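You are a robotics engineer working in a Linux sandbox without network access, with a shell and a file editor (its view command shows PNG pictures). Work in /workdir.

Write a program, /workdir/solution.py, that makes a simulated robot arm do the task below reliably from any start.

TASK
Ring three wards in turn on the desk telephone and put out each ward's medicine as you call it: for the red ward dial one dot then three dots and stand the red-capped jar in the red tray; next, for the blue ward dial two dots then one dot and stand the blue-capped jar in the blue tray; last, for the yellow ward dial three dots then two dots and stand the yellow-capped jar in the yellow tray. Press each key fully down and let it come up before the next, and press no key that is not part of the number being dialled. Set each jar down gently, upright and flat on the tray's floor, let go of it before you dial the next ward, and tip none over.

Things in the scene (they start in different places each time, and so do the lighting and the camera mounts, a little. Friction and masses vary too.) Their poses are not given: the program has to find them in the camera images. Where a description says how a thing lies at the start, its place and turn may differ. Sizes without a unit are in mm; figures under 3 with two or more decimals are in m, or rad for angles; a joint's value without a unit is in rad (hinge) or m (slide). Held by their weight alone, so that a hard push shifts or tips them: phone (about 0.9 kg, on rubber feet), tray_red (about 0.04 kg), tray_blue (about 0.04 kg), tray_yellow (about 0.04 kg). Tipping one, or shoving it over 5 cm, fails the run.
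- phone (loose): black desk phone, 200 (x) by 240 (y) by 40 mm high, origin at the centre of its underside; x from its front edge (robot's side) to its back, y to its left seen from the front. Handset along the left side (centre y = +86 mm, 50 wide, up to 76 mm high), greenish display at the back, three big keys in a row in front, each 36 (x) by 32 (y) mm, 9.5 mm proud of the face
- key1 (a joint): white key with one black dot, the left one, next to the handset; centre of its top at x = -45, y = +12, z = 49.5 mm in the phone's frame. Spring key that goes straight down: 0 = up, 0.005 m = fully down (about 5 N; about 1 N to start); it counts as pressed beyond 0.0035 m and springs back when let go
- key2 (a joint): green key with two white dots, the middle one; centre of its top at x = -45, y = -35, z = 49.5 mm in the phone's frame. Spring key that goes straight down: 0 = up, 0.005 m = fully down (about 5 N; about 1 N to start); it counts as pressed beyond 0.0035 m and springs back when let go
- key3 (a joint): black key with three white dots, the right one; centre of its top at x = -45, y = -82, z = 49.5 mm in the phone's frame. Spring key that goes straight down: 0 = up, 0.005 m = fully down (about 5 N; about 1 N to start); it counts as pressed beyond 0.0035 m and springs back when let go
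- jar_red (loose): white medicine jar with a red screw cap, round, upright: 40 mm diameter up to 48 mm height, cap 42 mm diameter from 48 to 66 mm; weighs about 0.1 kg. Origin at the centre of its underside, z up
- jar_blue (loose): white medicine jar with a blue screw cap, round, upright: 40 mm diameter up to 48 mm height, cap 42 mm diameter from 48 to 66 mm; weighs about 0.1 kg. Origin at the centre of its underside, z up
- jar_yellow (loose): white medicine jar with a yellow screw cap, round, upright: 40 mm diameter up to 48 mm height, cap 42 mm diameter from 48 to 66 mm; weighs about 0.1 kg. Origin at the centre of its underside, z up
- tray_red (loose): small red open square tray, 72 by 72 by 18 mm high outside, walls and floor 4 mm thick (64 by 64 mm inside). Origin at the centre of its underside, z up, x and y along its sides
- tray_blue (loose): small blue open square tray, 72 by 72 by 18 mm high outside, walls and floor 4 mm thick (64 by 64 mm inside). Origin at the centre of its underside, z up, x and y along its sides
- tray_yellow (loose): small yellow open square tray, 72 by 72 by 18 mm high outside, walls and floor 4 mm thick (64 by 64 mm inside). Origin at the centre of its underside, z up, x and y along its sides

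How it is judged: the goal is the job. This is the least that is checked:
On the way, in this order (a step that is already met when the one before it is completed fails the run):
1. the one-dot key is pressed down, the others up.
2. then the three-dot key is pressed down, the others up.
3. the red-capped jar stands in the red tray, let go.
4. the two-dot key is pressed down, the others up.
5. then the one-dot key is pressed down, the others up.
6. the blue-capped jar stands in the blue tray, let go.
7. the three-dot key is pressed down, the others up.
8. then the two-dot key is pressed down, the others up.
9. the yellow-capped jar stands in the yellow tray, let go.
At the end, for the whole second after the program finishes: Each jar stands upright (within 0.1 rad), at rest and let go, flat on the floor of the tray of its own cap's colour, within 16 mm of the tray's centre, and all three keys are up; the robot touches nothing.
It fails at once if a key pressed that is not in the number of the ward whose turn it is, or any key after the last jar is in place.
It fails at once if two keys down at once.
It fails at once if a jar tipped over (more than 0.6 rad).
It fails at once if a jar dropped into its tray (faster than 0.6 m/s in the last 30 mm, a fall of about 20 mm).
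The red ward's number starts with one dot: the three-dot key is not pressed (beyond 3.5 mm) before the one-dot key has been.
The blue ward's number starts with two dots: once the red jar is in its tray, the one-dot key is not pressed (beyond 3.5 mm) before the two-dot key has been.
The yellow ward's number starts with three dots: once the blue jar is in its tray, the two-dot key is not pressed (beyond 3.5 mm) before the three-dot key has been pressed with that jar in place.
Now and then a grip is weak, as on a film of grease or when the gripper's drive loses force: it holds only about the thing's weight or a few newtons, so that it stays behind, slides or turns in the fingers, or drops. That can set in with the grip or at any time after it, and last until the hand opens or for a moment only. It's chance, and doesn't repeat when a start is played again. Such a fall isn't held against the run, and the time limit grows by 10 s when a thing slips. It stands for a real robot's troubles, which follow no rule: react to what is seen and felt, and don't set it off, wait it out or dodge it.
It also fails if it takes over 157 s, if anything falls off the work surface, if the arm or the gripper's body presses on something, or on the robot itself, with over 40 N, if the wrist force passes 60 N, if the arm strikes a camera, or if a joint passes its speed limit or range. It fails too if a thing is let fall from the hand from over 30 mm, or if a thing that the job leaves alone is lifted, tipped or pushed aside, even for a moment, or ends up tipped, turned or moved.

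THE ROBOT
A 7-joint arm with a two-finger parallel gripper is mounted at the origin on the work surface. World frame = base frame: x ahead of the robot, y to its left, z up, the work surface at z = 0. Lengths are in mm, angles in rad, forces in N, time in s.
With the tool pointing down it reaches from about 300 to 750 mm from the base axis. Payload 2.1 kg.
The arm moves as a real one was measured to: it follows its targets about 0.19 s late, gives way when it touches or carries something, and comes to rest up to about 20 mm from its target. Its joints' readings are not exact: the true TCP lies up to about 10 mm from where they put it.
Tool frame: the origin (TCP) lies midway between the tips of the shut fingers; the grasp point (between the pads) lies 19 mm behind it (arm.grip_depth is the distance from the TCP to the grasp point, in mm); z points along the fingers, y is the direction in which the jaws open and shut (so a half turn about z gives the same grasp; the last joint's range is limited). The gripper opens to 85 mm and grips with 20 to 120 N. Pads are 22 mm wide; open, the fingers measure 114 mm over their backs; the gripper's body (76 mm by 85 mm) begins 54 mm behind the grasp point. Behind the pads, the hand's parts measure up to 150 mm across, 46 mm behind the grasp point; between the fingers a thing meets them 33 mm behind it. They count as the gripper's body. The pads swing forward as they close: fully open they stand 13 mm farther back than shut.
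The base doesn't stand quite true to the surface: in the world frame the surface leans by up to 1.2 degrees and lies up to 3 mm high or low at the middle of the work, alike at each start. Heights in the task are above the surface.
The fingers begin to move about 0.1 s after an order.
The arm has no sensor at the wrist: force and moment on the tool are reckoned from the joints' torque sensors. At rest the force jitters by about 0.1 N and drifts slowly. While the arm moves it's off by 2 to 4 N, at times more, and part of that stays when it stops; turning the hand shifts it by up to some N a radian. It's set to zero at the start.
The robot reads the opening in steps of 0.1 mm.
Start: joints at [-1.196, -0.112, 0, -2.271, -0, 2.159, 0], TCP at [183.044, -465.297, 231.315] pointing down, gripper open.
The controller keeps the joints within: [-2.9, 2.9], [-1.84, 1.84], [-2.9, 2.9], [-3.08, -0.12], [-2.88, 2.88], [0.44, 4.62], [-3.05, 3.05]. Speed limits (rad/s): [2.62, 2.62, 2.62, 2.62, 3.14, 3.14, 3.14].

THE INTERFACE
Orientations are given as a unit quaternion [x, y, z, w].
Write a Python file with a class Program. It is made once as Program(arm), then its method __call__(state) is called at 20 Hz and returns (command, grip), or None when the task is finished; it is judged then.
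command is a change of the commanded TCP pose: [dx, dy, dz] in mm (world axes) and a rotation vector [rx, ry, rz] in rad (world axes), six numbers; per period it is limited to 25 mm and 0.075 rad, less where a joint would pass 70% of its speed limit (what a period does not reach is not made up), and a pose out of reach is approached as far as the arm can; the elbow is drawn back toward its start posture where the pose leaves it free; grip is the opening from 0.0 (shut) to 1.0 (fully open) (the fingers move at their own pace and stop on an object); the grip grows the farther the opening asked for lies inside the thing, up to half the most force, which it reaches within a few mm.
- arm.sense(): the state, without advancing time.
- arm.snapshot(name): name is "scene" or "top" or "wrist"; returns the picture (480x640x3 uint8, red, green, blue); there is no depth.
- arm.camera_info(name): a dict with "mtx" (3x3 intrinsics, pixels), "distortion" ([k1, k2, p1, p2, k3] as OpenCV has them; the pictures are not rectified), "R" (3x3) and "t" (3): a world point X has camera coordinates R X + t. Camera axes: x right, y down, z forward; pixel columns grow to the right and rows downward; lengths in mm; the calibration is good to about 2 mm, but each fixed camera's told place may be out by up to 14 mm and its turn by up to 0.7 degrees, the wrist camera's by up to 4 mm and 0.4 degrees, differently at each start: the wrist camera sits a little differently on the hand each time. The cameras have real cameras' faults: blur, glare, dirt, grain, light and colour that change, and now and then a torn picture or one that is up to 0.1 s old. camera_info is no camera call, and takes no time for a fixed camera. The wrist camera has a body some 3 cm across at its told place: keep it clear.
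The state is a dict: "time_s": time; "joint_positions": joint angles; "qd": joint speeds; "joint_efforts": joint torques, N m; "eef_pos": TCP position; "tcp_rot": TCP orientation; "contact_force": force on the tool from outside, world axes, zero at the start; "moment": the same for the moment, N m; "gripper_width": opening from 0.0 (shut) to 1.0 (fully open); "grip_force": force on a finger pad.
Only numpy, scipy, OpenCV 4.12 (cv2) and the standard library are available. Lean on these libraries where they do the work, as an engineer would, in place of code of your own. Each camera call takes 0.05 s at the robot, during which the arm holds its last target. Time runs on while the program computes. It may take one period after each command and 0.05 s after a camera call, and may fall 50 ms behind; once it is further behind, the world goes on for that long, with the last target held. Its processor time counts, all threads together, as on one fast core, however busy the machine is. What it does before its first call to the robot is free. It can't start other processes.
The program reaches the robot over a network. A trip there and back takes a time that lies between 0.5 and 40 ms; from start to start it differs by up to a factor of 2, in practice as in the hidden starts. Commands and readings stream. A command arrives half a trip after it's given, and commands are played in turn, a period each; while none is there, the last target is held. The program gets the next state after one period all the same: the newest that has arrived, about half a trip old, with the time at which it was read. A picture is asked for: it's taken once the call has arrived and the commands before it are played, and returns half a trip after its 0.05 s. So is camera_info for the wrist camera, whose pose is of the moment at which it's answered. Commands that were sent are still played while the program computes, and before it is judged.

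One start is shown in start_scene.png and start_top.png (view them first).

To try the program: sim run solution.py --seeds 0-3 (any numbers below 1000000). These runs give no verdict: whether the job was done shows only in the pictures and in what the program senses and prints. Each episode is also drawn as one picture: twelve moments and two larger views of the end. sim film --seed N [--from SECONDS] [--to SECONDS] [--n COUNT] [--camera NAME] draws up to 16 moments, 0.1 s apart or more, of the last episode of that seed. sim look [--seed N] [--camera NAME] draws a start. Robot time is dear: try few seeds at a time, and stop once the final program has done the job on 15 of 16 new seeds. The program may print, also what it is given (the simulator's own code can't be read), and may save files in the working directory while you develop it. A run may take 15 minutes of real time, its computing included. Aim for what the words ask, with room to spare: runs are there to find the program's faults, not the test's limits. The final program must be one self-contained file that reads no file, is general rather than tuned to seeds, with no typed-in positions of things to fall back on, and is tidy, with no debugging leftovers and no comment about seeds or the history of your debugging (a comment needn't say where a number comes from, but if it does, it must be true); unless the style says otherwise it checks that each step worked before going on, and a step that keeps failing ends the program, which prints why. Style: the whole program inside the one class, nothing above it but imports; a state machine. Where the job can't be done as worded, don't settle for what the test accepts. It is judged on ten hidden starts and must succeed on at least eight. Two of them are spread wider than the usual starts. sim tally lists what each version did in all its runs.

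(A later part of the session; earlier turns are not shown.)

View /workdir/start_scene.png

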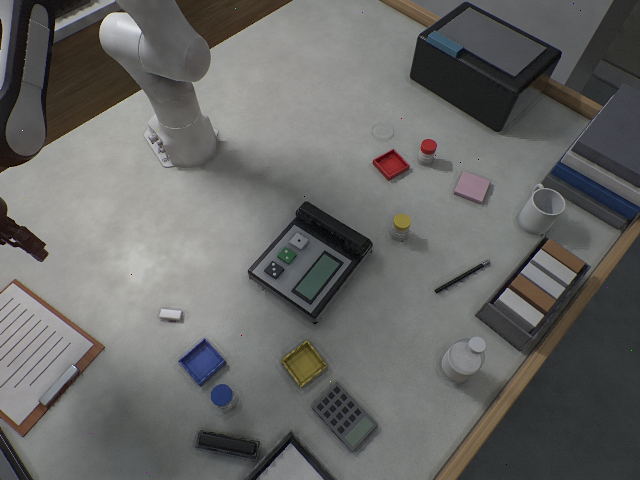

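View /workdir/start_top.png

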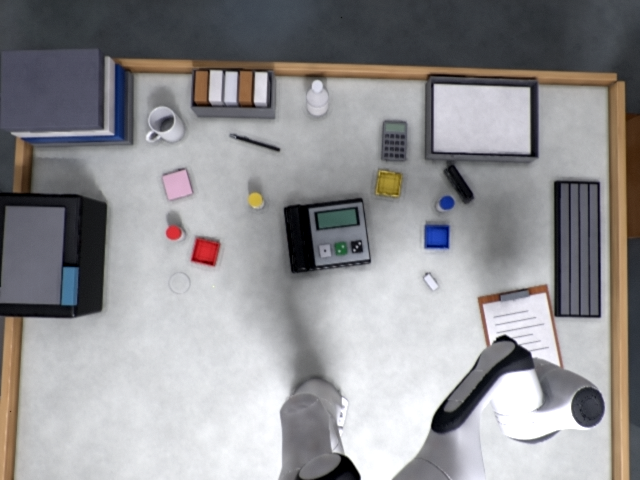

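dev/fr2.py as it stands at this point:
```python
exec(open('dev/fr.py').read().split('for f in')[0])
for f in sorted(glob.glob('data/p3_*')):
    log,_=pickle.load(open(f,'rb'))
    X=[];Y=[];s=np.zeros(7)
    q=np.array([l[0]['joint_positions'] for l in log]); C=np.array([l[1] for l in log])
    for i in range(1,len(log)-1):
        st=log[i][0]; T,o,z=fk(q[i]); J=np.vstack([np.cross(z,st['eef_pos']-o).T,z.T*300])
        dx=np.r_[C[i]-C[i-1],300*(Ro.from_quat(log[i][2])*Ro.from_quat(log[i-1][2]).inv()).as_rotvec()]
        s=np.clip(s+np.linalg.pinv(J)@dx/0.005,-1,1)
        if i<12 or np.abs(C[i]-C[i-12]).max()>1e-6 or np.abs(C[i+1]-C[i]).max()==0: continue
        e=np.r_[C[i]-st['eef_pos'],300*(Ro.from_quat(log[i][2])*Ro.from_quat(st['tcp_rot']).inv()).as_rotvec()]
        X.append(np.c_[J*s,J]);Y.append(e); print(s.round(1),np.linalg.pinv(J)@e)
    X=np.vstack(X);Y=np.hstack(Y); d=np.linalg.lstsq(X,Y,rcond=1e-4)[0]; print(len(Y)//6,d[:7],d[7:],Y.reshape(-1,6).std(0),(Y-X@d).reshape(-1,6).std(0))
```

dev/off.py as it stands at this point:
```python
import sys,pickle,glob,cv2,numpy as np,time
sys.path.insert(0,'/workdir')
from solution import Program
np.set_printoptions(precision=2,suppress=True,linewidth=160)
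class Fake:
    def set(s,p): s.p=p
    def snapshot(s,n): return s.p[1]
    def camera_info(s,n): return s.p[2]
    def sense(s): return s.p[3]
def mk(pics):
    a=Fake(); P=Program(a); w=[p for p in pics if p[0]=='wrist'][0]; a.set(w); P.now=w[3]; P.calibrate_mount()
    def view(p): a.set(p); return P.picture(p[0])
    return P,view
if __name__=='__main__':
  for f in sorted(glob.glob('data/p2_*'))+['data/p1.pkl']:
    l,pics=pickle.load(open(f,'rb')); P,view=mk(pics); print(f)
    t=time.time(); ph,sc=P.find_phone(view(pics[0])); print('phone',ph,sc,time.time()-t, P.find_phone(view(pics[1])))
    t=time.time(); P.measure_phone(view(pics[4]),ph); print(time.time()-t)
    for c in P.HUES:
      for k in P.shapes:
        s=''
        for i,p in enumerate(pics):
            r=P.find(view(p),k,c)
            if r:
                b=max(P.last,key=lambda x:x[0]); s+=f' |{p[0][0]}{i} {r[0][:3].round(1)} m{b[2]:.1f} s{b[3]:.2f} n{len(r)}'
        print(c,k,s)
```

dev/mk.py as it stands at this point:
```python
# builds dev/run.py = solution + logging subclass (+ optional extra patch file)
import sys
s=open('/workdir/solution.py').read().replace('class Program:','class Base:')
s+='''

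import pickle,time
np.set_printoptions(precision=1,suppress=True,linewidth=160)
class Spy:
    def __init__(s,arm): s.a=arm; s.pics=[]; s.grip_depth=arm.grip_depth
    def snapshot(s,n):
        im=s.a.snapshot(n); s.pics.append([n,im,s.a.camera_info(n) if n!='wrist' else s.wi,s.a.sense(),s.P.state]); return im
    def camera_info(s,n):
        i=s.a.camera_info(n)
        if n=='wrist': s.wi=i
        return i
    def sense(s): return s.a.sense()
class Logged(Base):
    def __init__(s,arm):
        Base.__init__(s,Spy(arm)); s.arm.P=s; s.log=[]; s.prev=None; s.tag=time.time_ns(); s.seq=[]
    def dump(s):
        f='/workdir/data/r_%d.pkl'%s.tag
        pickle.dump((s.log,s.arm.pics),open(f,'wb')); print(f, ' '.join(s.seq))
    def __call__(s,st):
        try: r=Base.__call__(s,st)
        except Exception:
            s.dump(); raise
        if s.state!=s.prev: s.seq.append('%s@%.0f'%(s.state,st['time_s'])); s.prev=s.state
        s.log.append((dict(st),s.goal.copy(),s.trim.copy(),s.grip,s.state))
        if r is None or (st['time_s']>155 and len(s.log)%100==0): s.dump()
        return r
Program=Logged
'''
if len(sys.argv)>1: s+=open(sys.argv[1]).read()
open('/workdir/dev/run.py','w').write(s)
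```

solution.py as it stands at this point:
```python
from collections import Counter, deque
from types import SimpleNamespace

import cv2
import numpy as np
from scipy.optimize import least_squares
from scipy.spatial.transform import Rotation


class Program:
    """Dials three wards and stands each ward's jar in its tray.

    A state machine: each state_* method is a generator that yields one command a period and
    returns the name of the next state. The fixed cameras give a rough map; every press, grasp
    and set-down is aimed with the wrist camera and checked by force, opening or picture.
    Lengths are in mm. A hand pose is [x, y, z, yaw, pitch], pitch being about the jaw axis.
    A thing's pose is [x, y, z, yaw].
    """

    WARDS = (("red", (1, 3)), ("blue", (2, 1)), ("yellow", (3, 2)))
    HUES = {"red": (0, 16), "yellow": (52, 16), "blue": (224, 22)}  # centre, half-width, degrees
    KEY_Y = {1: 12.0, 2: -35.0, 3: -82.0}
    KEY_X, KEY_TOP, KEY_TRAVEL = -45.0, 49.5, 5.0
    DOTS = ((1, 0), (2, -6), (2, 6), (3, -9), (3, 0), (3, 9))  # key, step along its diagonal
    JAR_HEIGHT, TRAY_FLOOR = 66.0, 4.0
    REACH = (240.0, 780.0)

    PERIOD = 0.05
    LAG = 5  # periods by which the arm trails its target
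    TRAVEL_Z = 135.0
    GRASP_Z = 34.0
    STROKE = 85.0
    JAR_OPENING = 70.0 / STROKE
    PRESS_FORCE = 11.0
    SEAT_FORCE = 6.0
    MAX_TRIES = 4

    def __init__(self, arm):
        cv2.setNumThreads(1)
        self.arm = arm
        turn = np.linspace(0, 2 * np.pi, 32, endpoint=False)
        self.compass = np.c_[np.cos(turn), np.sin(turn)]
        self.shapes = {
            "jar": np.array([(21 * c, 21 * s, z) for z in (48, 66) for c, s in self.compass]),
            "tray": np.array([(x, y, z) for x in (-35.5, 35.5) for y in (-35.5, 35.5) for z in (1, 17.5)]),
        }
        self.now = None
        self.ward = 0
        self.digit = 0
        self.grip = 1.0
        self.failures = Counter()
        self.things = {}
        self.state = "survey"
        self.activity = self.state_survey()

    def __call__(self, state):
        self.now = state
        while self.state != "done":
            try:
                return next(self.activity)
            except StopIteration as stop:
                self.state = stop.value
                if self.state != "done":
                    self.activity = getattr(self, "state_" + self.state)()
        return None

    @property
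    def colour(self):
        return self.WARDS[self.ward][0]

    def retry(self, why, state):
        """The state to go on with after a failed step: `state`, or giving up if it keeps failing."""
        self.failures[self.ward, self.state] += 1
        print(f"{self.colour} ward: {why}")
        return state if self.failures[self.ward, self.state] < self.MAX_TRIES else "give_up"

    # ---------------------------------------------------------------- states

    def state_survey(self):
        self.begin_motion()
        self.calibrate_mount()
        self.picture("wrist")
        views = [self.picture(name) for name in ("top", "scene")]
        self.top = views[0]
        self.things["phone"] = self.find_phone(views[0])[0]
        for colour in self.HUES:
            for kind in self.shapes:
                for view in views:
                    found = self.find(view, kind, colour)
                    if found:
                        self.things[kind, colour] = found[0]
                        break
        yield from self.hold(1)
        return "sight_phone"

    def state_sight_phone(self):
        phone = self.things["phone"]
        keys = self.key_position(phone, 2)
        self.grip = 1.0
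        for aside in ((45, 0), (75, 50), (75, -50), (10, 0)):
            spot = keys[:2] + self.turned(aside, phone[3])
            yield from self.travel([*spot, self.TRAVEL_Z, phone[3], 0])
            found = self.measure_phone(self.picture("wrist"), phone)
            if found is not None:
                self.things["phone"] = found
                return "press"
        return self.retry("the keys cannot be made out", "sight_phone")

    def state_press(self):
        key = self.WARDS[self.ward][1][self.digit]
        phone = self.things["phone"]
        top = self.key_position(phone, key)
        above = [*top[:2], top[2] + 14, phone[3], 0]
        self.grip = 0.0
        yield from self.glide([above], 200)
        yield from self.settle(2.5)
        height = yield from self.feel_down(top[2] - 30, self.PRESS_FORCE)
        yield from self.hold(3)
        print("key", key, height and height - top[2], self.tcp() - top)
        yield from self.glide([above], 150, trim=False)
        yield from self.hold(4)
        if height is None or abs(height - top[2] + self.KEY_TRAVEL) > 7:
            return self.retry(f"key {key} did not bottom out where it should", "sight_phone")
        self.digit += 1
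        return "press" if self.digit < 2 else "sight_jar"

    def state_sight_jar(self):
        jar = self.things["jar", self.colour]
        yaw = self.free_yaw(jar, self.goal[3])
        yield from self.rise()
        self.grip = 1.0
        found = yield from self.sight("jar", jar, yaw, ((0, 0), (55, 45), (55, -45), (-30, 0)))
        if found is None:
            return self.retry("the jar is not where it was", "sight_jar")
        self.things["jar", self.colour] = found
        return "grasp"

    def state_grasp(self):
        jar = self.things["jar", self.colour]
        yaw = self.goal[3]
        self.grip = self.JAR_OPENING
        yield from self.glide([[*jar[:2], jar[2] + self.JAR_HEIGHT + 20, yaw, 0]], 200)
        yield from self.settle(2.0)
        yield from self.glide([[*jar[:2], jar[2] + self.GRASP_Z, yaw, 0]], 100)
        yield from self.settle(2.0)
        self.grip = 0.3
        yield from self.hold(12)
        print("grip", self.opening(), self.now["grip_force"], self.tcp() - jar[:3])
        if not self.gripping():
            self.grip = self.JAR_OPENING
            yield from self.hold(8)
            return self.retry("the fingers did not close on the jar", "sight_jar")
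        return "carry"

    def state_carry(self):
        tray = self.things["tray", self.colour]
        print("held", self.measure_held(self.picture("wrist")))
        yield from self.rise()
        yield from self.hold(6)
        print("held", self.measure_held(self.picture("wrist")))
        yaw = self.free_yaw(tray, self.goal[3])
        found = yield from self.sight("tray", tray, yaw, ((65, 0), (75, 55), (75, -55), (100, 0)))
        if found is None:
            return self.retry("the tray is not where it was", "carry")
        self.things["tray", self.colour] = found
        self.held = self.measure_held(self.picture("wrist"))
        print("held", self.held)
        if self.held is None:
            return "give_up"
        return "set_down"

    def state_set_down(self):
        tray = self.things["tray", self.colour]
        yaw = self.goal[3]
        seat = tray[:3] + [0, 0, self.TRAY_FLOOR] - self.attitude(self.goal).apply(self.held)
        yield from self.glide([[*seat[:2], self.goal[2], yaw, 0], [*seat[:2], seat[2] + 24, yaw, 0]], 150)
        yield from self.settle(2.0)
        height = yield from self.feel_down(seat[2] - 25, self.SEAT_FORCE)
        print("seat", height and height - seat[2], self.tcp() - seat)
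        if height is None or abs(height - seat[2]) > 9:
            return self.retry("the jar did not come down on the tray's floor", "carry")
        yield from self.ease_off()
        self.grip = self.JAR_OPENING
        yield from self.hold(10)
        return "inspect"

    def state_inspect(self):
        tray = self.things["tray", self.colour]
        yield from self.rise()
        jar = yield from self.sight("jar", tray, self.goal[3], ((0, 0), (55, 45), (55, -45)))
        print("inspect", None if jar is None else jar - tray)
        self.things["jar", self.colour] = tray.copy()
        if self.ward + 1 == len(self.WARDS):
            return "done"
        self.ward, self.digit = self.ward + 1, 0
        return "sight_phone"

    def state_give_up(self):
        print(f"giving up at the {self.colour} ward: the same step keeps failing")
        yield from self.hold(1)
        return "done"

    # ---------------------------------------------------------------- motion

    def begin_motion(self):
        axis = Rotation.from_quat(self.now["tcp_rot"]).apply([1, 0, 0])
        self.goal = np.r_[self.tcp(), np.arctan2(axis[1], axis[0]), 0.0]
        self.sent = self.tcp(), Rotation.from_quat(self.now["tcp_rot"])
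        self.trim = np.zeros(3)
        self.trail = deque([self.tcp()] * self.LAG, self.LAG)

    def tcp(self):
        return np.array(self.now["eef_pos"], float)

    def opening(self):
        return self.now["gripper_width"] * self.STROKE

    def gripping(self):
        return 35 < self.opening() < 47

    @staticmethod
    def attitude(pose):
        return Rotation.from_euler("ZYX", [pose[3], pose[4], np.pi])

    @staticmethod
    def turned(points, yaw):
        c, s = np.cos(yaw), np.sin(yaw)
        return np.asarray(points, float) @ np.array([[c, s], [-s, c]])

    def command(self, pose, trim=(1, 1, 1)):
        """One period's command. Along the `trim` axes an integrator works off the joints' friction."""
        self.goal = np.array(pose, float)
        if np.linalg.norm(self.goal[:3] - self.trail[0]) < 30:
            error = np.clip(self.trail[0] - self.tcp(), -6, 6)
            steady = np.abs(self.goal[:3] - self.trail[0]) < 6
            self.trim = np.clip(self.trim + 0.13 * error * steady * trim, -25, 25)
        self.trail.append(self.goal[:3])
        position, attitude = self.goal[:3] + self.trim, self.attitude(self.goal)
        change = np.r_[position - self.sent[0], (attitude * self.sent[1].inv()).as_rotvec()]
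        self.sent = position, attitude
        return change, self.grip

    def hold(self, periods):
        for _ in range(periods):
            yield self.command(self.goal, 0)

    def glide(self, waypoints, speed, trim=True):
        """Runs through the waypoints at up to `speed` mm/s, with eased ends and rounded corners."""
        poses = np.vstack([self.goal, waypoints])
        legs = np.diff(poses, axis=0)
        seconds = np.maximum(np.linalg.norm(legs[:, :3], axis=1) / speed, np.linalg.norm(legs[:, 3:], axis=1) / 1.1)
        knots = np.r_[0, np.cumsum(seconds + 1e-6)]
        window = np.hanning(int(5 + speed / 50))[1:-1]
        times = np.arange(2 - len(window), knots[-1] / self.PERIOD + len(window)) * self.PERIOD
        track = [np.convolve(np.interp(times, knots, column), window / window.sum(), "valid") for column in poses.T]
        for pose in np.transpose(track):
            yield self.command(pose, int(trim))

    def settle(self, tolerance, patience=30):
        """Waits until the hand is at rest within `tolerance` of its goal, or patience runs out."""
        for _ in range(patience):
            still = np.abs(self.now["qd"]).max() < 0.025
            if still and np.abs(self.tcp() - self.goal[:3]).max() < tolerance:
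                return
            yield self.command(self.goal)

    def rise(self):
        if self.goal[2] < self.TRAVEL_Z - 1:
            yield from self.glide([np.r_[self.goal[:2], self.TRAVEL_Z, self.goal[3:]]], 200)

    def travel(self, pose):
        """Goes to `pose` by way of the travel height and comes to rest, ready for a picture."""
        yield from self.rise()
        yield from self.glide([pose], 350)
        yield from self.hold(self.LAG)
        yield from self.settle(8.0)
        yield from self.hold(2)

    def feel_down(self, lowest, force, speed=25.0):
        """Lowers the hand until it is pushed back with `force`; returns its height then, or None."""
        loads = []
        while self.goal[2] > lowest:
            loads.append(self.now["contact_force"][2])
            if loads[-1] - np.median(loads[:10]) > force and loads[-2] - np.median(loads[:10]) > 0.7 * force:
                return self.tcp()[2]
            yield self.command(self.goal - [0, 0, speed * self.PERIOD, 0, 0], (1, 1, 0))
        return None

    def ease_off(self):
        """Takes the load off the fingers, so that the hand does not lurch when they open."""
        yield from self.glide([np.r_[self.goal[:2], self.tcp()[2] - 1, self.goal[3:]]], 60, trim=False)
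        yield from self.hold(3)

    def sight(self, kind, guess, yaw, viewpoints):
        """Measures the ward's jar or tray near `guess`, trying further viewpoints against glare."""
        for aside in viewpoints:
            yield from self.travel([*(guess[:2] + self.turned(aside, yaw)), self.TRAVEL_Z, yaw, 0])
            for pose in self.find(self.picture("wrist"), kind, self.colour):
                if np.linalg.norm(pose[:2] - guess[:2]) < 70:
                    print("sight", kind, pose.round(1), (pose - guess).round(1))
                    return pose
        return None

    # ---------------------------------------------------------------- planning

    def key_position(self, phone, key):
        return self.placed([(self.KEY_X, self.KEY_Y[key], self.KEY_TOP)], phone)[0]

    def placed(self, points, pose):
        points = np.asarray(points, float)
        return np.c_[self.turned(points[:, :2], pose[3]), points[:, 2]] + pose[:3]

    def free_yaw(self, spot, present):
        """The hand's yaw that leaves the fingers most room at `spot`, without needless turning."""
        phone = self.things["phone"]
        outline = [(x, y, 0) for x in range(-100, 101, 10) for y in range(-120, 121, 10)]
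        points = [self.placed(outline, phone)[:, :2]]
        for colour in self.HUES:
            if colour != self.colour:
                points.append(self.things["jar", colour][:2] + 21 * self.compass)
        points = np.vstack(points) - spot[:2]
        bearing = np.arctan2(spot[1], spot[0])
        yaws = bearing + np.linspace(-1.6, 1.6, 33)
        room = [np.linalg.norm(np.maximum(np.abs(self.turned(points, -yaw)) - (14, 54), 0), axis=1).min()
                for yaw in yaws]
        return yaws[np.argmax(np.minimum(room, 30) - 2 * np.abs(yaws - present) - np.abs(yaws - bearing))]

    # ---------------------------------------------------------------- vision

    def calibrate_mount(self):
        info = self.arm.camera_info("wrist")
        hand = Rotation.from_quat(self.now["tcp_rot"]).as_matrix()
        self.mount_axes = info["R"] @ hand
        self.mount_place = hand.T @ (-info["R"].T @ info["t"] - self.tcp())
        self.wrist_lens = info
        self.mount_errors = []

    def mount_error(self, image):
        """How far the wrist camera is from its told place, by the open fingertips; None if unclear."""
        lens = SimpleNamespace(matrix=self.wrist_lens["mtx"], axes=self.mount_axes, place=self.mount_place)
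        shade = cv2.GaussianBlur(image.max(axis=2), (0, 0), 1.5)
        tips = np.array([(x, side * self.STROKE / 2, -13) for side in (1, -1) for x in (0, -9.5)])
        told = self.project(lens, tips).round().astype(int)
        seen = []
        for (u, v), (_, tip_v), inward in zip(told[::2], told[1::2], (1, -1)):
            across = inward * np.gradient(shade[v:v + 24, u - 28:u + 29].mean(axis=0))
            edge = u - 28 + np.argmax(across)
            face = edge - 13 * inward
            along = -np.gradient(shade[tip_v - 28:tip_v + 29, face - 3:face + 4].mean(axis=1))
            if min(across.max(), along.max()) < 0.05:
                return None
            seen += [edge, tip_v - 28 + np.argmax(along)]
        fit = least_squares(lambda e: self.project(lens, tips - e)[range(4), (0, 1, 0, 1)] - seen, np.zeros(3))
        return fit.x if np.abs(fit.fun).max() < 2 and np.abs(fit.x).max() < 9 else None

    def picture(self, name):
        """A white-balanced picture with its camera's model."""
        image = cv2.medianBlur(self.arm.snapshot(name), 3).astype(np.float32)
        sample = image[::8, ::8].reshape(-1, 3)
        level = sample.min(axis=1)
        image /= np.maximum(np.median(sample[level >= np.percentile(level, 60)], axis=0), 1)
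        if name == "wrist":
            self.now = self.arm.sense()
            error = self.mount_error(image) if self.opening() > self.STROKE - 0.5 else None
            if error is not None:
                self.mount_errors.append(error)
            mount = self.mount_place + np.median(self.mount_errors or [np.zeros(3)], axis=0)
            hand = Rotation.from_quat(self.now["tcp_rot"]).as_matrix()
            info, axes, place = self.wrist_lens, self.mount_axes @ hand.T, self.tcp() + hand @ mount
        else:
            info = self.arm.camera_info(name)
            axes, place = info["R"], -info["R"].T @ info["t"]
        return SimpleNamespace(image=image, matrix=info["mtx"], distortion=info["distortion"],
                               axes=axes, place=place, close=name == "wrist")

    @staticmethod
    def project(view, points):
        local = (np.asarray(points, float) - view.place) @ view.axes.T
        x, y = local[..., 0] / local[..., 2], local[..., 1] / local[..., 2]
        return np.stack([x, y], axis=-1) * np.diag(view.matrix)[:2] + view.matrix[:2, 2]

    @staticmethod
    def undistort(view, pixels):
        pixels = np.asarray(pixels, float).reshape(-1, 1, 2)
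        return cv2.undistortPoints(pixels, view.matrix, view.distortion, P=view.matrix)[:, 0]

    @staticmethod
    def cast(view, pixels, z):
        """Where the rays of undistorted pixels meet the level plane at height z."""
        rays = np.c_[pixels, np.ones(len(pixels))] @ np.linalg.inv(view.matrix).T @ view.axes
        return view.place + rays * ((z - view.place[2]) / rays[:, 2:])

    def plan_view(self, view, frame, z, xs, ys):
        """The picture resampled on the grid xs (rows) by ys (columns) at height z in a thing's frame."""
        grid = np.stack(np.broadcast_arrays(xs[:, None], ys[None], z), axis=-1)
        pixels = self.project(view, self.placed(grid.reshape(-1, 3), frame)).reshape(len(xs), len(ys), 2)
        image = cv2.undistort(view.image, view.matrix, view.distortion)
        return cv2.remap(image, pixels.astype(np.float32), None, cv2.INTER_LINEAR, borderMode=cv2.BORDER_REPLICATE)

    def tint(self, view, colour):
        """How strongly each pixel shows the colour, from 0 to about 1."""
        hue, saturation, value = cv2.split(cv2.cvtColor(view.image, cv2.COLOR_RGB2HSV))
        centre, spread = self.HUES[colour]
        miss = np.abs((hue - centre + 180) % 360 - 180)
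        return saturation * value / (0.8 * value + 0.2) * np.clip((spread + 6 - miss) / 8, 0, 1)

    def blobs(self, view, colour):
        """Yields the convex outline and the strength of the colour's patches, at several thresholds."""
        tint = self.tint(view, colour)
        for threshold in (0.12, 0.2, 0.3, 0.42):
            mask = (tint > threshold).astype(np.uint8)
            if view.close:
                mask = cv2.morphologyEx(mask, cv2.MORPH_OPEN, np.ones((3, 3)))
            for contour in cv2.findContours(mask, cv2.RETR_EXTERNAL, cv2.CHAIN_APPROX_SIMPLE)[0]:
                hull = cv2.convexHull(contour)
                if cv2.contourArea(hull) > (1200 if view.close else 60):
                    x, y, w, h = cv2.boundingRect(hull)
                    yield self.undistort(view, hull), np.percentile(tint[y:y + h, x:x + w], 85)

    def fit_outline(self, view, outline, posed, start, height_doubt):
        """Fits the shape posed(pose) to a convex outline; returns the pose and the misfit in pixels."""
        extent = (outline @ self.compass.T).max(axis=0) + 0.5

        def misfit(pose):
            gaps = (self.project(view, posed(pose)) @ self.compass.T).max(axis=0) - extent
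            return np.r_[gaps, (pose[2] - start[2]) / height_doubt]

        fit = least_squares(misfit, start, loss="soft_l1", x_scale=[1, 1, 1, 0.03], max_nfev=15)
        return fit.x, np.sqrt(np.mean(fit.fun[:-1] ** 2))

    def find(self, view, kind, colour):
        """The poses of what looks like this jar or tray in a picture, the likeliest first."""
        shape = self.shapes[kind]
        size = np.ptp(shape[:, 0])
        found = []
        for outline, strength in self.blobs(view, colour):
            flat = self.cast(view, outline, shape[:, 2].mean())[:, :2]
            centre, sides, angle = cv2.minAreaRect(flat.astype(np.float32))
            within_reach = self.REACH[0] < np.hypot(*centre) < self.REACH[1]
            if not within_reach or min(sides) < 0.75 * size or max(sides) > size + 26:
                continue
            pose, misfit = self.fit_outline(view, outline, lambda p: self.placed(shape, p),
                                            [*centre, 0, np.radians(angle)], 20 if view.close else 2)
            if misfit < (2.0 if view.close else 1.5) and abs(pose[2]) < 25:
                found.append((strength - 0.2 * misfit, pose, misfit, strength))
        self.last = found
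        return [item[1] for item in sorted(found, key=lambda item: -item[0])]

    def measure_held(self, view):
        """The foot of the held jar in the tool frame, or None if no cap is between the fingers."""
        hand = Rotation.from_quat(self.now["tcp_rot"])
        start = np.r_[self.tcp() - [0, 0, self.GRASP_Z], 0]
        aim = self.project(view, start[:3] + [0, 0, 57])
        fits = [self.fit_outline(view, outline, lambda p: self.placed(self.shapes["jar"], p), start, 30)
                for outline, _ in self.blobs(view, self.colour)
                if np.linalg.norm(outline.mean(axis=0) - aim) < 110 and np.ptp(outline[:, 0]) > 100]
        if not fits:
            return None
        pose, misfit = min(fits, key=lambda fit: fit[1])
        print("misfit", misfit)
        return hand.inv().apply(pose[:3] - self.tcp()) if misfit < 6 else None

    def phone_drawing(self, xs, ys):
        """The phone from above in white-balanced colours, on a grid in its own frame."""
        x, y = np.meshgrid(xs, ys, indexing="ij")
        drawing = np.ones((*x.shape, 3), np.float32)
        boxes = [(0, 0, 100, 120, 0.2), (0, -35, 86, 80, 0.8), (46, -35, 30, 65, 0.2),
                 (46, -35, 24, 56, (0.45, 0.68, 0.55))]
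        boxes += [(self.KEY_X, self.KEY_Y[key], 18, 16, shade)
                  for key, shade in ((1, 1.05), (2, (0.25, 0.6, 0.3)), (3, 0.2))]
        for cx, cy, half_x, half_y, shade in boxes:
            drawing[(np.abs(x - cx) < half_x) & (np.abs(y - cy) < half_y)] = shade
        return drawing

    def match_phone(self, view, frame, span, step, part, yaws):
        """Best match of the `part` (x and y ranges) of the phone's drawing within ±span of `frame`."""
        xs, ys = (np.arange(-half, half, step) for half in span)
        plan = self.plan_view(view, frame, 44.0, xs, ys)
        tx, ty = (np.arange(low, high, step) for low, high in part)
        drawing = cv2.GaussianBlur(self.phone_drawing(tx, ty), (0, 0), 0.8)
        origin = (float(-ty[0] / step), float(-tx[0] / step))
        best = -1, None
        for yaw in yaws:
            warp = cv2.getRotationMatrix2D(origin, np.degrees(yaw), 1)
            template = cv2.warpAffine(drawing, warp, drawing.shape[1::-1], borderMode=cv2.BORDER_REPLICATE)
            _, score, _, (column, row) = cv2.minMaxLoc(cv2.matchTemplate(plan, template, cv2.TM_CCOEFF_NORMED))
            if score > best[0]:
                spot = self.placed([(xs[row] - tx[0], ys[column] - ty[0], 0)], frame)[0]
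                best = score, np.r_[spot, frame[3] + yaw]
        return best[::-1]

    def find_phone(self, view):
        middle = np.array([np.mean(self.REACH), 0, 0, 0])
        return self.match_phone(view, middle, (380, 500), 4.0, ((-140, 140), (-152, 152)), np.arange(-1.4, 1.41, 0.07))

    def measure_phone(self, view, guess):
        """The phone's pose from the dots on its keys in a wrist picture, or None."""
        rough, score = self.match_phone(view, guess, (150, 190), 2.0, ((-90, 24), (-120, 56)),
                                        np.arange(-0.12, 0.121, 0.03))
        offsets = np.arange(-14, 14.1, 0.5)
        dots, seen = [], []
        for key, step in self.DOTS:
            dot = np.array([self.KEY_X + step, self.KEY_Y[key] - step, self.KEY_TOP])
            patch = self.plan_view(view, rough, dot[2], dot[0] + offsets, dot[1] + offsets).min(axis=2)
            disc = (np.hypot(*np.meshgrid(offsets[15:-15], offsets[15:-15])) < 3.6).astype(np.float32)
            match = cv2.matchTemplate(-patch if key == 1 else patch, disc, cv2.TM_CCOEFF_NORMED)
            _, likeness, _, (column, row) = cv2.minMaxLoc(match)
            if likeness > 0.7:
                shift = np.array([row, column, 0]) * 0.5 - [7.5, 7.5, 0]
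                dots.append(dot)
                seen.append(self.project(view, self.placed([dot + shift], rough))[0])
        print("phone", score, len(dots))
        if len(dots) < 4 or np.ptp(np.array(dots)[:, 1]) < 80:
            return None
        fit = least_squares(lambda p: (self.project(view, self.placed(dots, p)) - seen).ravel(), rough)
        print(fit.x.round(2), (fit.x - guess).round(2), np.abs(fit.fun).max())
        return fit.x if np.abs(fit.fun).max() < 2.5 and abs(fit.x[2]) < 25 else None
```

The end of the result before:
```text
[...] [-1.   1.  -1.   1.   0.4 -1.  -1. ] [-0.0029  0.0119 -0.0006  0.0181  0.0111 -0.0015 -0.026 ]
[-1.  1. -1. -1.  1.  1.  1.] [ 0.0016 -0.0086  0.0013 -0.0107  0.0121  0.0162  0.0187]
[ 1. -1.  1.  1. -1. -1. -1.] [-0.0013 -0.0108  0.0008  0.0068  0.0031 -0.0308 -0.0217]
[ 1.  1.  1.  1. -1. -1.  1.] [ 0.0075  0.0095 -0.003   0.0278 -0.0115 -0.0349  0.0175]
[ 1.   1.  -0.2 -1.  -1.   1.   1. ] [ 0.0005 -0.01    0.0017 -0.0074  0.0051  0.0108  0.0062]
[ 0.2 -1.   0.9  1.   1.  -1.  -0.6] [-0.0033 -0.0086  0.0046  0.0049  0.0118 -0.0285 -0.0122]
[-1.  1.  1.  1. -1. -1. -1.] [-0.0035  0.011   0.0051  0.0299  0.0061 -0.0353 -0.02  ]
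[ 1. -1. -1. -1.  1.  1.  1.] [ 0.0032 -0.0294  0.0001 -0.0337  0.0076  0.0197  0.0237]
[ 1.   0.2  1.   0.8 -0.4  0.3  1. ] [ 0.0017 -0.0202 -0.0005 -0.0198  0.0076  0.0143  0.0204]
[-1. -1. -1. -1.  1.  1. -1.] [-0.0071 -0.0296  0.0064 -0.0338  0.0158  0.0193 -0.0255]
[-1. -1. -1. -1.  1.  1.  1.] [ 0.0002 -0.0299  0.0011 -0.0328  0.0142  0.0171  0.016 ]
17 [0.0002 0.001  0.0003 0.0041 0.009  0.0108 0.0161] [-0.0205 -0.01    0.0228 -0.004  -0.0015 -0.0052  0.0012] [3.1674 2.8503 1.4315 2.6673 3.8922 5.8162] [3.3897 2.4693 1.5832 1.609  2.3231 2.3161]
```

```bash
cd /workdir; cat > dev/fr2.py <<'E'
exec(open('dev/fr.py').read().split('for f in')[0])
from scipy.optimize import least_squares
def data(f,eps):
    log,_=pickle.load(open(f,'rb')); D=[]; s=np.zeros(7)
    q=np.array([l[0]['joint_positions'] for l in log]); C=np.array([l[1] for l in log])
    for i in range(1,len(log)-1):
        st=log[i][0]; T,o,z=fk(q[i]); J=np.vstack([np.cross(z,T[:3,3]-o).T/1000,z.T]); Jt=np.vstack([np.cross(z,st['eef_pos']-o).T/1000,z.T])
        dx=np.r_[(C[i]-C[i-1])/1000,(Ro.from_quat(log[i][2])*Ro.from_quat(log[i-1][2]).inv()).as_rotvec()]
        s=np.clip(s+np.linalg.pinv(Jt)@dx/eps,-1,1)
        if i<12 or np.abs(C[i]-C[i-12]).max()>1e-6 or np.abs(C[i+1]-C[i]).max()==0: continue
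        e=np.r_[(C[i]-st['eef_pos'])/1000,(Ro.from_quat(log[i][2])*Ro.from_quat(st['tcp_rot']).inv()).as_rotvec()]
        D.append((J,Jt,s.copy(),e))
    return D
W=np.array([1000]*3+[200]*3)
for eps in (.005,.015,.03):
  D=data(sorted(glob.glob('data/p3_*'))[0],eps)
  for kx,kr in ((400,15),(750,15)):
   for bias in (0,1):
    def res(p):
        return np.hstack([W*(Jt@np.linalg.solve(J.T@np.diag([kx]*3+[kr]*3)@J+np.diag([40,30,50,25,35,25,10.]),p[:7]*s+bias*np.r_[0,p[7],0,p[8],0,p[9],0])-e) for J,Jt,s,e in D])
    r=least_squares(res,np.zeros(10)); print(eps,kx,r.x.round(2),r.fun.reshape(-1,6).std(0).round(1),np.array([W*d[3] for d in D]).std(0).round(1))
E
python3 dev/fr2.py
```

```text
0.005 400 [0.07 0.89 0.24 0.46 0.44 0.38 0.44 0.   0.   0.  ] [1.5 1.5 1.5 1.2 1.7 1.8] [3.2 2.9 1.4 1.8 2.6 3.9]
0.005 400 [ 0.16  0.91  0.26  0.51  0.44  0.44  0.44 -1.35  0.45  0.04] [1.5 1.7 1.5 1.1 1.5 1.8] [3.2 2.9 1.4 1.8 2.6 3.9]
0.005 750 [0.18 1.17 0.25 0.71 0.44 0.4  0.43 0.   0.   0.  ] [1.5 1.6 1.2 1.2 1.6 1.8] [3.2 2.9 1.4 1.8 2.6 3.9]
0.005 750 [ 0.36  1.2   0.27  0.79  0.44  0.45  0.43 -2.19  0.89  0.16] [1.5 1.8 1.2 1.  1.5 1.8] [3.2 2.9 1.4 1.8 2.6 3.9]
0.015 400 [ 0.32  0.88 -0.42  0.53 -0.04  0.45  0.51  0.    0.    0.  ] [1.  1.6 1.5 1.5 1.6 1.5] [3.2 2.9 1.4 1.8 2.6 3.9]
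0.015 400 [ 0.43  0.85 -0.43  0.62 -0.06  0.55  0.51 -1.32  0.5  -0.01] [1.  1.7 1.6 1.4 1.3 1.5] [3.2 2.9 1.4 1.8 2.6 3.9]
0.015 750 [ 0.62  1.13 -0.75  0.86 -0.1   0.48  0.49  0.    0.    0.  ] [1.  1.7 1.2 1.5 1.5 1.6] [3.2 2.9 1.4 1.8 2.6 3.9]
0.015 750 [ 0.84  1.09 -0.76  0.99 -0.13  0.57  0.49 -2.16  0.98  0.1 ] [1.  1.8 1.4 1.4 1.3 1.6] [3.2 2.9 1.4 1.8 2.6 3.9]
0.03 400 [ 0.44  0.77 -0.36  0.6  -0.25  0.5   0.49  0.    0.    0.  ] [1.2 1.6 1.3 1.5 1.5 1.6] [3.2 2.9 1.4 1.8 2.6 3.9]
0.03 400 [ 0.64  0.71 -0.42  0.69 -0.28  0.57  0.49 -1.33  0.56  0.01] [1.2 1.6 1.4 1.3 1.4 1.6] [3.2 2.9 1.4 1.8 2.6 3.9]
0.03 750 [ 0.94  0.93 -0.72  0.95 -0.37  0.51  0.47  0.    0.    0.  ] [1.3 1.7 1.2 1.4 1.5 1.6] [3.2 2.9 1.4 1.8 2.6 3.9]
0.03 750 [ 1.27  0.86 -0.75  1.06 -0.41  0.57  0.47 -2.18  1.06  0.13] [1.3 1.7 1.3 1.3 1.3 1.6] [3.2 2.9 1.4 1.8 2.6 3.9]
```

```bash
cd /workdir; python3 - <<'E'
s=open('solution.py').read()
def between(a,b,new):
    global s
    i=s.index(a); j=s.index(b,i); s=s[:i]+new+s[j:]
s=s.replace('from scipy.optimize import least_squares\n','from scipy.optimize import least_squares\nfrom scipy.sparse import csgraph, diags\nfrom scipy.spatial import KDTree\n')
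s=s.replace("    PRESS_FORCE = 11.0\n    SEAT_FORCE = 6.0\n","    PRESS_FORCE = 9.0\n    SEAT_FORCE = 4.0\n    CARRY_GAP = 50.0\n    VIEWPOINTS = ((0, 0), (55, 45), (55, -45), (-30, 0))\n")
s=s.replace('''        yield from self.hold(1)
        return "sight_phone"
''','''        yield from self.hold(1)
        return "sight_trays"

    def state_sight_trays(self):
        for colour in sorted(self.HUES, key=lambda c: self.things["tray", c][1]):
            tray = self.things["tray", colour]
            found = yield from self.sight("tray", colour, tray, np.arctan2(tray[1], tray[0]))
            if found is None:
                return self.retry("the tray is not where it was", "sight_trays")
            self.things["tray", colour] = found
        return "sight_phone"
''')
between("    def state_press(self):","    def state_give_up",'''    def state_press(self):
        key = self.WARDS[self.ward][1][self.digit]
        phone = self.things["phone"]
        top = self.key_position(phone, key)
        above = [*top[:2], top[2] + 30, phone[3], 0]
        self.grip = 0.0
        yield from self.glide([above], 200)
        yield from self.hold(self.LAG)
        height = yield from self.feel_down(top[2] - 20, self.PRESS_FORCE, 35)
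        yield from self.hold(3)
        print("key", key, height and round(height - top[2], 1), self.tcp() - top)
        yield from self.glide([above], 150)
        yield from self.hold(self.LAG)
        if height is None or abs(height - top[2] + self.KEY_TRAVEL) > 7:
            return self.retry(f"key {key} did not bottom out where it should", "sight_phone")
        self.digit += 1
        return "press" if self.digit < 2 else "sight_jar"

    def state_sight_jar(self):
        jar = self.things["jar", self.colour]
        yaw = self.free_yaw(jar, self.goal[3])
        yield from self.rise()
        self.grip = 1.0
        found = yield from self.sight("jar", self.colour, jar, yaw)
        if found is None:
            return self.retry("the jar is not where it was", "sight_jar")
        self.things["jar", self.colour] = found
        return "grasp"

    def state_grasp(self):
        jar = self.things["jar", self.colour]
        yaw = self.goal[3]
        self.grip = self.JAR_OPENING
        yield from self.glide([[*jar[:2], self.goal[2], yaw, 0], [*jar[:2], jar[2] + self.GRASP_Z, yaw, 0]],
                              90, self.ALL_AXES)
        yield from self.settle(2.5, self.ALL_AXES)
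        self.grip = 0.3
        yield from self.hold(10)
        print("grip", round(self.opening(), 1), round(self.now["grip_force"]), self.tcp() - jar[:3])
        if not self.gripping():
            self.grip = self.JAR_OPENING
            yield from self.hold(8)
            return self.retry("the fingers did not close on the jar", "sight_jar")
        return "carry"

    def state_carry(self):
        jar, tray = self.things["jar", self.colour], self.things["tray", self.colour]
        lift = self.GRASP_Z + self.CARRY_GAP
        yaws = self.goal[3], self.free_yaw(tray, self.goal[3])
        route = self.route(jar[:2], tray[:2])
        along = np.r_[0, np.cumsum(np.linalg.norm(np.diff(route, axis=0), axis=1))]
        share = along[:, None] / max(along[-1], 1)
        ends = np.array([(jar[2] + lift, yaws[0], 0), (tray[2] + lift, yaws[1], 0)])
        waypoints = np.c_[route, ends[0] + share * (ends[1] - ends[0])]
        yield from self.glide(waypoints[:1], 120)
        yield from self.hold(3)
        print("held", self.measure_held(self.picture("wrist")))
        yield from self.glide(waypoints, 250)
        yield from self.hold(self.LAG)
        self.held = self.measure_held(self.picture("wrist"))
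        print("held", self.held)
        if self.held is None:
            return "give_up"
        return "set_down"

    def state_set_down(self):
        tray = self.things["tray", self.colour]
        yaw = self.goal[3]
        seat = tray[:3] + [0, 0, self.TRAY_FLOOR] - self.attitude(self.goal).apply(self.held)
        yield from self.glide([[*seat[:2], seat[2] + 36, yaw, 0]], 60, self.LEVEL_AXES)
        height = yield from self.feel_down(seat[2] - 15, self.SEAT_FORCE, 30)
        print("seat", height and round(height - seat[2], 1), self.tcp() - seat)
        if height is None or abs(height - seat[2]) > 9:
            return "give_up"
        yield from self.ease_off()
        self.grip = self.JAR_OPENING
        yield from self.hold(8)
        return "inspect"

    def state_inspect(self):
        tray = self.things["tray", self.colour]
        yield from self.travel([*tray[:2], self.TRAVEL_Z, self.goal[3], 0])
        print("inspect", self.cap_in_tray(self.picture("wrist"), tray))
        self.things["jar", self.colour] = tray.copy()
        if self.ward + 1 == len(self.WARDS):
            return "done"
        self.ward, self.digit = self.ward + 1, 0
        return "sight_phone"

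''')
s=s.replace("    TRAVEL_Z = 135.0\n","    ALL_AXES, LEVEL_AXES, NO_AXES = (1, 1, 1), (1, 1, 0), (0, 0, 0)\n    TRAVEL_Z = 135.0\n")
between("    def command(self","    # ---------------------------------------------------------------- planning",'''    def command(self, pose, servo=NO_AXES):
        """One period's command. Along the `servo` axes a trim works off the joints' friction."""
        self.goal = np.array(pose, float)
        error = np.clip(self.trail[0] - self.tcp(), -6, 6)
        steady = np.abs(self.goal[:3] - self.trail[0]) < 6
        self.trim = np.clip(self.trim + 0.13 * error * steady * servo, -20, 20)
        self.trail.append(self.goal[:3])
        position, attitude = self.goal[:3] + self.trim, self.attitude(self.goal)
        change = np.r_[position - self.sent[0], (attitude * self.sent[1].inv()).as_rotvec()]
        self.sent = position, attitude
        return change, self.grip

    def hold(self, periods):
        for _ in range(periods):
            yield self.command(self.goal)

    def glide(self, waypoints, speed, servo=NO_AXES):
        """Runs through the waypoints at up to `speed` mm/s, with eased ends and rounded corners."""
        poses = np.vstack([self.goal, waypoints])
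        legs = np.diff(poses, axis=0)
        seconds = np.maximum(np.linalg.norm(legs[:, :3], axis=1) / speed, np.linalg.norm(legs[:, 3:], axis=1) / 1.1)
        knots = np.r_[0, np.cumsum(seconds + 1e-6)]
        window = np.hanning(int(5 + speed / 50))[1:-1]
        times = np.arange(2 - len(window), knots[-1] / self.PERIOD + len(window)) * self.PERIOD
        track = [np.convolve(np.interp(times, knots, column), window / window.sum(), "valid") for column in poses.T]
        for pose in np.transpose(track):
            if not any(servo):
                self.trim *= 0.7
            yield self.command(pose, servo)

    def settle(self, tolerance=np.inf, servo=NO_AXES):
        """Waits until the hand is at rest within `tolerance` of its goal, for 1.5 s at most."""
        yield from self.hold(self.LAG)
        for _ in range(25):
            still = np.abs(self.now["qd"][[1, 3, 5, 6]]).max() < 0.03
            if still and np.abs(self.tcp() - self.goal[:3]).max() < tolerance:
                return
            yield self.command(self.goal, servo)

    def rise(self):
        if self.goal[2] < self.TRAVEL_Z - 1:
            yield from self.glide([np.r_[self.goal[:2], self.TRAVEL_Z, self.goal[3:]]], 200)

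    def travel(self, pose):
        """Goes to `pose` by way of the travel height and comes to rest, ready for a picture."""
        yield from self.rise()
        yield from self.glide([pose], 350)
        yield from self.settle()
        yield from self.hold(2)

    def feel_down(self, lowest, force, speed):
        """Lowers the hand until it is pushed back with `force`; returns its height then, or None."""
        loads = []
        while self.tcp()[2] > lowest and self.goal[2] > lowest - 30:
            loads.append(self.now["contact_force"][2])
            push = np.array(loads[-2:]) - np.median(loads[:14])
            if len(loads) > 10 and push.min() > force:
                return self.tcp()[2]
            servo = self.LEVEL_AXES if push.max() < 2 else self.NO_AXES
            yield self.command(self.goal - [0, 0, speed * self.PERIOD, 0, 0], servo)
        return None

    def ease_off(self):
        """Takes the load off the fingers, so that the hand does not lurch when they open."""
        self.command_height = self.tcp()[2] - 1
        for z in np.linspace(self.goal[2], self.tcp()[2] - 1, 5):
            yield self.command(np.r_[self.goal[:2], z, self.goal[3:]])
        yield from self.hold(3)

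    def sight(self, kind, colour, guess, yaw):
        """Measures a jar or tray near `guess`, trying further viewpoints against glare."""
        for aside in self.VIEWPOINTS:
            yield from self.travel([*(guess[:2] + self.turned(aside, yaw)), self.TRAVEL_Z, yaw, 0])
            for pose in self.find(self.picture("wrist"), kind, colour):
                if np.linalg.norm(pose[:2] - guess[:2]) < 70:
                    print("sight", kind, pose.round(1), (pose - guess).round(1))
                    return pose
        return None

''')
s=s.replace("        self.command_height = self.tcp()[2] - 1\n","")
between("    def free_yaw(self","        bearing =",'''    def obstacles(self):
        """Points on the plan of everything tall, but for the ward's own jar."""
        outline = [(x, y, 0) for x in range(-100, 101, 10) for y in range(-120, 121, 10)]
        points = [self.placed(outline, self.things["phone"])[:, :2]]
        points += [self.things["jar", c][:2] + 21 * self.compass for c in self.HUES if c != self.colour]
        return np.vstack(points)

    def route(self, start, end):
        """A short way on the plan that keeps well clear of tall things and within easy reach."""
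        xs, ys = np.arange(150, 781, 10.0), np.arange(-700, 701, 10.0)
        cells = np.stack(np.meshgrid(xs, ys, indexing="ij"), axis=-1).reshape(-1, 2)
        room = KDTree(self.obstacles()).query(cells)[0]
        radius = np.hypot(*cells.T)
        cost = 1 + (np.maximum(85 - room, 0) / 22) ** 4 + (np.maximum(310 - radius, 0) / 15) ** 2
        cost[(radius > 740) | (np.abs(cells[:, 1]) > 680)] = 1e4
        steps = [1, len(ys) - 1, len(ys), len(ys) + 1]
        links = [(cost[step:] + cost[:-step]) * length for step, length in zip(steps, (1, 1.414, 1, 1.414))]
        first, cell = KDTree(cells).query([start, end])[1]
        before = csgraph.dijkstra(diags(links, steps).tocsr(), False, first, return_predecessors=True)[1]
        way = [end]
        while (cell := before[cell]) >= 0 and cell != first:
            way.append(cells[cell])
        return cv2.approxPolyDP(np.array([start, *way[::-1]], np.float32), 6, False)[:, 0].astype(float)

    def free_yaw(self, spot, present):
        """The hand's yaw that leaves the fingers most room at `spot`, without needless turning."""
        points = self.obstacles() - spot[:2]
''')
s=s.replace('''        print("misfit", misfit)\n''','')
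s=s.replace('''        print("phone", score, len(dots))\n''','')
s=s.replace('''print(fit.x.round(2), (fit.x - guess).round(2), np.abs(fit.fun).max())''','''print("phone", len(dots), fit.x, fit.x - guess, np.abs(fit.fun).max().round(1))''')
s=s.replace('''    def phone_drawing(self''','''    def cap_in_tray(self, view, tray):
        """The offset from the tray's centre of the best round rim at cap height, and how clear it is."""
        grid = np.arange(-50, 50.1, 0.5)
        plan = self.plan_view(view, np.r_[tray[:3], 0], self.TRAY_FLOOR + self.JAR_HEIGHT, grid, grid)
        plan = cv2.GaussianBlur(np.log(plan + 0.15), (0, 0), 1.2)
        slope = np.stack(np.gradient(plan, axis=(0, 1)), axis=-1)
        score = np.zeros((101, 101))
        for way in self.compass:
            edge = np.minimum(np.abs(slope @ way).max(axis=2) / 0.02, 1) * (
                np.abs(slope @ way).max(axis=2) > 2 * np.abs(slope @ [-way[1], way[0]]).max(axis=2))
            row, column = np.round(50 + 42 * way).astype(int)
            score += edge[row:row + 101, column:column + 101] / len(self.compass)
        best = np.unravel_index(np.argmax(cv2.GaussianBlur(score, (0, 0), 1)), score.shape)
        return np.array(best) * 0.5 - 25, score[best]

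    def phone_drawing(self''')
open('solution.py','w').write(s)
E
cat > dev/v4.py <<'E'
import sys; sys.path.insert(0,'dev')
from off import *
for f in sorted(glob.glob('data/r_*'))[:2]:
    l,pics=pickle.load(open(f,'rb')); P,view=mk(pics); P.now=pics[0][3]
    E
E
python3 dev/mk.py; sim run dev/run.py --seeds 0-3
```

```text
seed 0: ran (67.61 s, 1.38 s of it while the program computed)
  peaks (forces smoothed over 0.04 s; joint_speed as a share of its limit): {'wrist_N': 14.12, 'joint_speed': 0.45}
  printed:
    sight tray [ 492.4 -355.6   10.1    0.4] [ -5.3 -13.6  10.5   0. ]
    sight tray [ 431.  -172.9    5.9    0.1] [ -4.  -10.2   5.6   0. ]
    sight tray [419.1 349.5  -6.7   1.3] [ 0.6 -6.1 -6.7  0. ]
    phone 6 [674.7 -45.1   6.3   0.1] [-3.3 -9.1  6.3  0.1] 0.7
    key 1 -7.5 [-4.7  0.1 -7.6]
    key 3 -5.1 [-2.   0.9 -5.2]
    sight jar [549.4 305.1  -6.1   1.6] [-0.6 -7.1 -6.2  4.5]
    grip 39.9 60 [ 1.2 -0.7 33.1]
    held [-4.5 -0.2 33.6]
    held [-1.5 -0.9 35.3]
    seat -3.4 [ 1.  -0.1 -3.4]
    inspect (array([-0.5, -3. ]), np.float64(0.9375))
    phone 6 [674.6 -44.8   4.7   0.1] [-0.1  0.3 -1.6  0. ] 0.9
    key 2 -4.6 [-4.5  0.6 -4.7]
    key 1 -5.8 [-5.5 -0.7 -5.9]
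    sight jar [353.6 252.4  -7.8   0.6] [-1.  -5.4 -7.7  1.7]
    grip 39.8 60 [ 0.5 -0.  36.5]
    held [-2.4 -0.2 36. ]
    held [-0.5 -1.3 38.9]
    seat -6.9 [ 1.4 -0.1 -6.9]
    inspect (array([-2.5, -4. ]), np.float64(1.0))
    phone 6 [674.5 -45.5   5.8   0.1] [-0.1 -0.7  1.1  0. ] 0.9
    key 3 -4.8 [-1.1  0.5 -4.9]
    key 2 -5.8 [-5.1  0.2 -5.9]
    sight jar [ 604.2 -365.6    7.6    0.1] [-4.5 -7.4  7.6 -2.2]
    grip 40.1 60 [ 4.5 -1.8 34.5]
    held [-3.7 -0.7 35.7]
    held None
    giving up at the yellow ward: the same step keeps failing
    /workdir/data/r_1799218744749226499.pkl survey@0 sight_trays@1 sight_phone@6 press@9 sight_jar@16 grasp@19 carry@21 set_down@23 inspect@26 sight_phone@28 press@31 sight_jar@38 grasp@40 carry@43 set_down@46 inspect@49 sight_phone@50 press@52 sight_jar@60 grasp@62 carry@64 give_up@66 done@66
seed 1: ran (79.84 s, 1.51 s of it while the program computed)
  peaks (forces smoothed over 0.04 s; joint_speed as a share of its limit): {'wrist_N': 15.24, 'joint_speed': 0.4}
  printed:
    sight tray [ 419.1 -327.3    9.2    0. ] [ 11.4 -29.5   9.7  -1.5]
    sight tray [538.4 177.   -0.5   1.4] [ 19.1 -22.9  -0.7  -0. ]
    sight tray [539.9 471.9  -6.4   0.1] [ 22.2 -17.6  -6.3   0. ]
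    phone 6 [637.1 -34.1   5.1  -0.2] [ 15.1 -26.1   5.1  -0. ] 0.5
    key 1 -7.0 [-0.3  0.  -7.1]
    key 3 -5.3 [-5.   1.9 -5.4]
    sight jar [ 636.6 -217.8    6.     1.3] [ 12.9 -29.3   6.1   3.2]
    grip 39.8 60 [ 4.  -2.2 35.2]
    held [-2.6  1.  35.4]
    held [-0.1  0.8 38.3]
    seat -4.7 [ 0.8  0.2 -4.7]
    inspect (array([1.5, 4. ]), np.float64(0.8283909862514997))
    phone 6 [637.  -35.4   4.1  -0.2] [-0.1 -1.3 -1.  -0. ] 1.0
    key 2 -5.2 [-2.3  0.3 -5.3]
    key 1 -6.0 [-2.  -0.5 -6.1]
    sight jar [440.3 348.8  -9.4   1.6] [ 22.9 -20.7  -9.4   0.6]
    grip 39.5 60 [ 3.6  1.5 34.5]
    held [-9.5  0.4 32. ]
    held [-6.6 -0.4 36.5]
    seat -6.4 [ 1.9 -0.2 -6.4]
    inspect (array([-2.5, -1. ]), np.float64(0.9375))
    phone 6 [637.1 -36.8   5.1  -0.2] [ 0.1 -1.4  1.  -0. ] 0.8
    key 3 -5.3 [-4.   0.2 -5.4]
    key 2 -6.1 [-5.7 -0.5 -6.1]
    sight jar [ 594.7 -297.8    6.9    1.2] [ 13.  -30.4   6.7   0.4]
    grip 39.8 61 [ 4.2 -1.5 35.2]
    held [-6.7 -0.3 33.9]
    held [-4.4  1.5 36.6]
    seat -5.6 [ 0.8 -0.3 -5.6]
    inspect (array([-1. ,  0.5]), np.float64(0.90625))
    /workdir/data/r_1799218744723636551.pkl survey@0 sight_trays@1 sight_phone@7 press@9 sight_jar@16 grasp@19 carry@22 set_down@28 inspect@31 sight_phone@32 press@35 sight_jar@42 grasp@45 carry@47 set_down@52 inspect@55 sight_phone@56 press@58 sight_jar@65 grasp@67 carry@70 set_down@74 inspect@76 done@78
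seed 2: ran (73.13 s, 1.2 s of it while the program computed)
  peaks (forces smoothed over 0.04 s; joint_speed as a share of its limit): {'wrist_N': 14.57, 'joint_speed': 0.48}
  printed:
    sight tray [ 421.9 -498.3   13.7    0.7] [-14.   -6.9  13.7   0. ]
    sight tray [ 598.9 -373.6   11.5    1.4] [-13.4  -9.3  11.7   0. ]
    sight tray [ 385.6 -339.5    9.8    1.3] [-10.3  -7.6   9.4   0. ]
    phone 6 [630.1 -55.9   5.2   0.1] [-7.9 -7.9  5.2  0. ] 0.9
    key 1 -6.6 [-4.1  0.3 -6.7]
    key 3 -4.4 [-1.7  0.8 -4.5]
    sight jar [554.3 375.4  -8.    0.1] [-1.3 -6.8 -8.1  3.2]
    grip 39.9 60 [-1.2 -0.3 33.2]
    held [-1.2  0.7 33.1]
    held [-0.5 -0.7 32.4]
    seat -2.7 [ 1.  -0.6 -2.7]
    inspect (array([-0.5, -2.5]), np.float64(0.84375))
    phone 6 [629.7 -56.2   4.9   0.1] [-0.4 -0.3 -0.3 -0. ] 0.8
    key 2 -5.2 [-2.6 -0.  -5.3]
    key 1 -6.2 [-5.3 -0.2 -6.3]
    sight jar [628.7 261.4  -5.6   0.3] [-3.8 -8.7 -5.5  1.7]
    grip 39.9 61 [-0.8 -1.  33.6]
    held [-0.1 -0.  33.1]
    held [ 0.8 -0.9 33.1]
    seat -2.9 [ 1.  -0.4 -2.9]
    inspect (array([-3., -3.]), np.float64(0.875))
    phone 6 [629.7 -55.9   4.6   0.1] [ 0.   0.3 -0.3 -0. ] 0.8
    key 3 -3.7 [-2.4  1.2 -3.7]
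    key 2 -4.7 [-5.1  0.3 -4.9]
    sight jar [475.8 330.8  -7.2   0.5] [-2.8 -5.6 -7.2  3.1]
    grip 39.9 60 [ 0.4 -0.9 33.5]
    held [-11.5  -1.9  77.4]
    held None
    giving up at the yellow ward: the same step keeps failing
    /workdir/data/r_1799218744671191684.pkl survey@0 sight_trays@1 sight_phone@6 press@8 sight_jar@15 grasp@18 carry@20 set_down@26 inspect@28 sight_phone@30 press@32 sight_jar@40 grasp@42 carry@44 set_down@49 inspect@52 sight_phone@53 press@55 sight_jar@62 grasp@65 carry@67 give_up@72 done@72
seed 3: ran (72.11 s, 1.57 s of it while the program computed)
  peaks (forces smoothed over 0.04 s; joint_speed as a share of its limit): {'wrist_N': 16.15, 'joint_speed': 0.35}
  printed:
    sight tray [ 587.7 -335.2    8.9    1.5] [0.1 1.7 8.6 0. ]
    sight tray [575.3 244.   -5.6   1.1] [11.1 -4.1 -3.   0. ]
    sight tray [557.4 357.5  -6.    1.6] [13.8  6.  -6.1  1.6]
    phone 6 [484.8 -16.4   2.3   0. ] [6.8 7.6 2.3 0. ] 1.2
    key 1 -5.8 [-0.4  0.6 -5.9]
    key 3 -3.8 [-0.5 -0.2 -3.8]
    sight jar [521.7 158.7  -2.7   0. ] [  7.1   5.8  -2.5 -17.2]
    grip 39.9 60 [ 4.4  0.8 34.9]
    held [ 1.7 -0.4 36.7]
    held [ 1.1  0.1 36.9]
    seat -1.6 [ 1.3  0.2 -1.6]
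    inspect (array([ 5.5, -2. ]), np.float64(0.78125))
    phone 6 [484.8 -16.8   3.3   0. ] [-0.  -0.4  1.  -0. ] 0.8
    key 2 -5.8 [-1.3 -1.  -5.9]
    key 1 -6.8 [-5.1  0.3 -6.8]
    sight jar [ 502.6 -368.3    5.7    1. ] [-0.   6.8  5.8  1.5]
    grip 40.1 60 [ 0.   0.6 33.8]
    held [-0.4  0.  31.5]
    held [ 1.3  0.4 31.3]
    seat 1.2 [ 0.4 -0.3  1.2]
    inspect (array([ 2.5, -2. ]), np.float64(0.84375))
    phone 6 [484.9 -16.3   2.2   0. ] [ 0.1  0.5 -1.1  0. ] 0.8
    key 3 -3.7 [ 0.2 -0.2 -3.9]
    key 2 -4.7 [-5.  -0.5 -4.7]
    sight jar [ 437.5 -301.3    6.2    1.6] [ 1.3  6.6  6.  -5.7]
    grip 39.9 60 [ 0.4  0.1 34.3]
    held None
    held [ 1.2  0.4 37. ]
    seat -3.0 [ 0.7 -1.7 -3. ]
    inspect (array([-2., -3.]), np.float64(0.84375))
    /workdir/data/r_1799218744731552070.pkl survey@0 sight_trays@1 sight_phone@7 press@9 sight_jar@16 grasp@19 carry@21 set_down@23 inspect@26 sight_phone@28 press@30 sight_jar@37 grasp@40 carry@42 set_down@46 inspect@49 sight_phone@51 press@53 sight_jar@59 grasp@62 carry@64 set_down@66 inspect@69 done@70
seed 0 drawn, picture: /workdir/pics/film_15_0.png
seed 1 drawn, picture: /workdir/pics/film_15_1.png
seed 2 drawn, picture: /workdir/pics/film_15_2.png
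seed 3 drawn, picture: /workdir/pics/film_15_3.png
4 run
```

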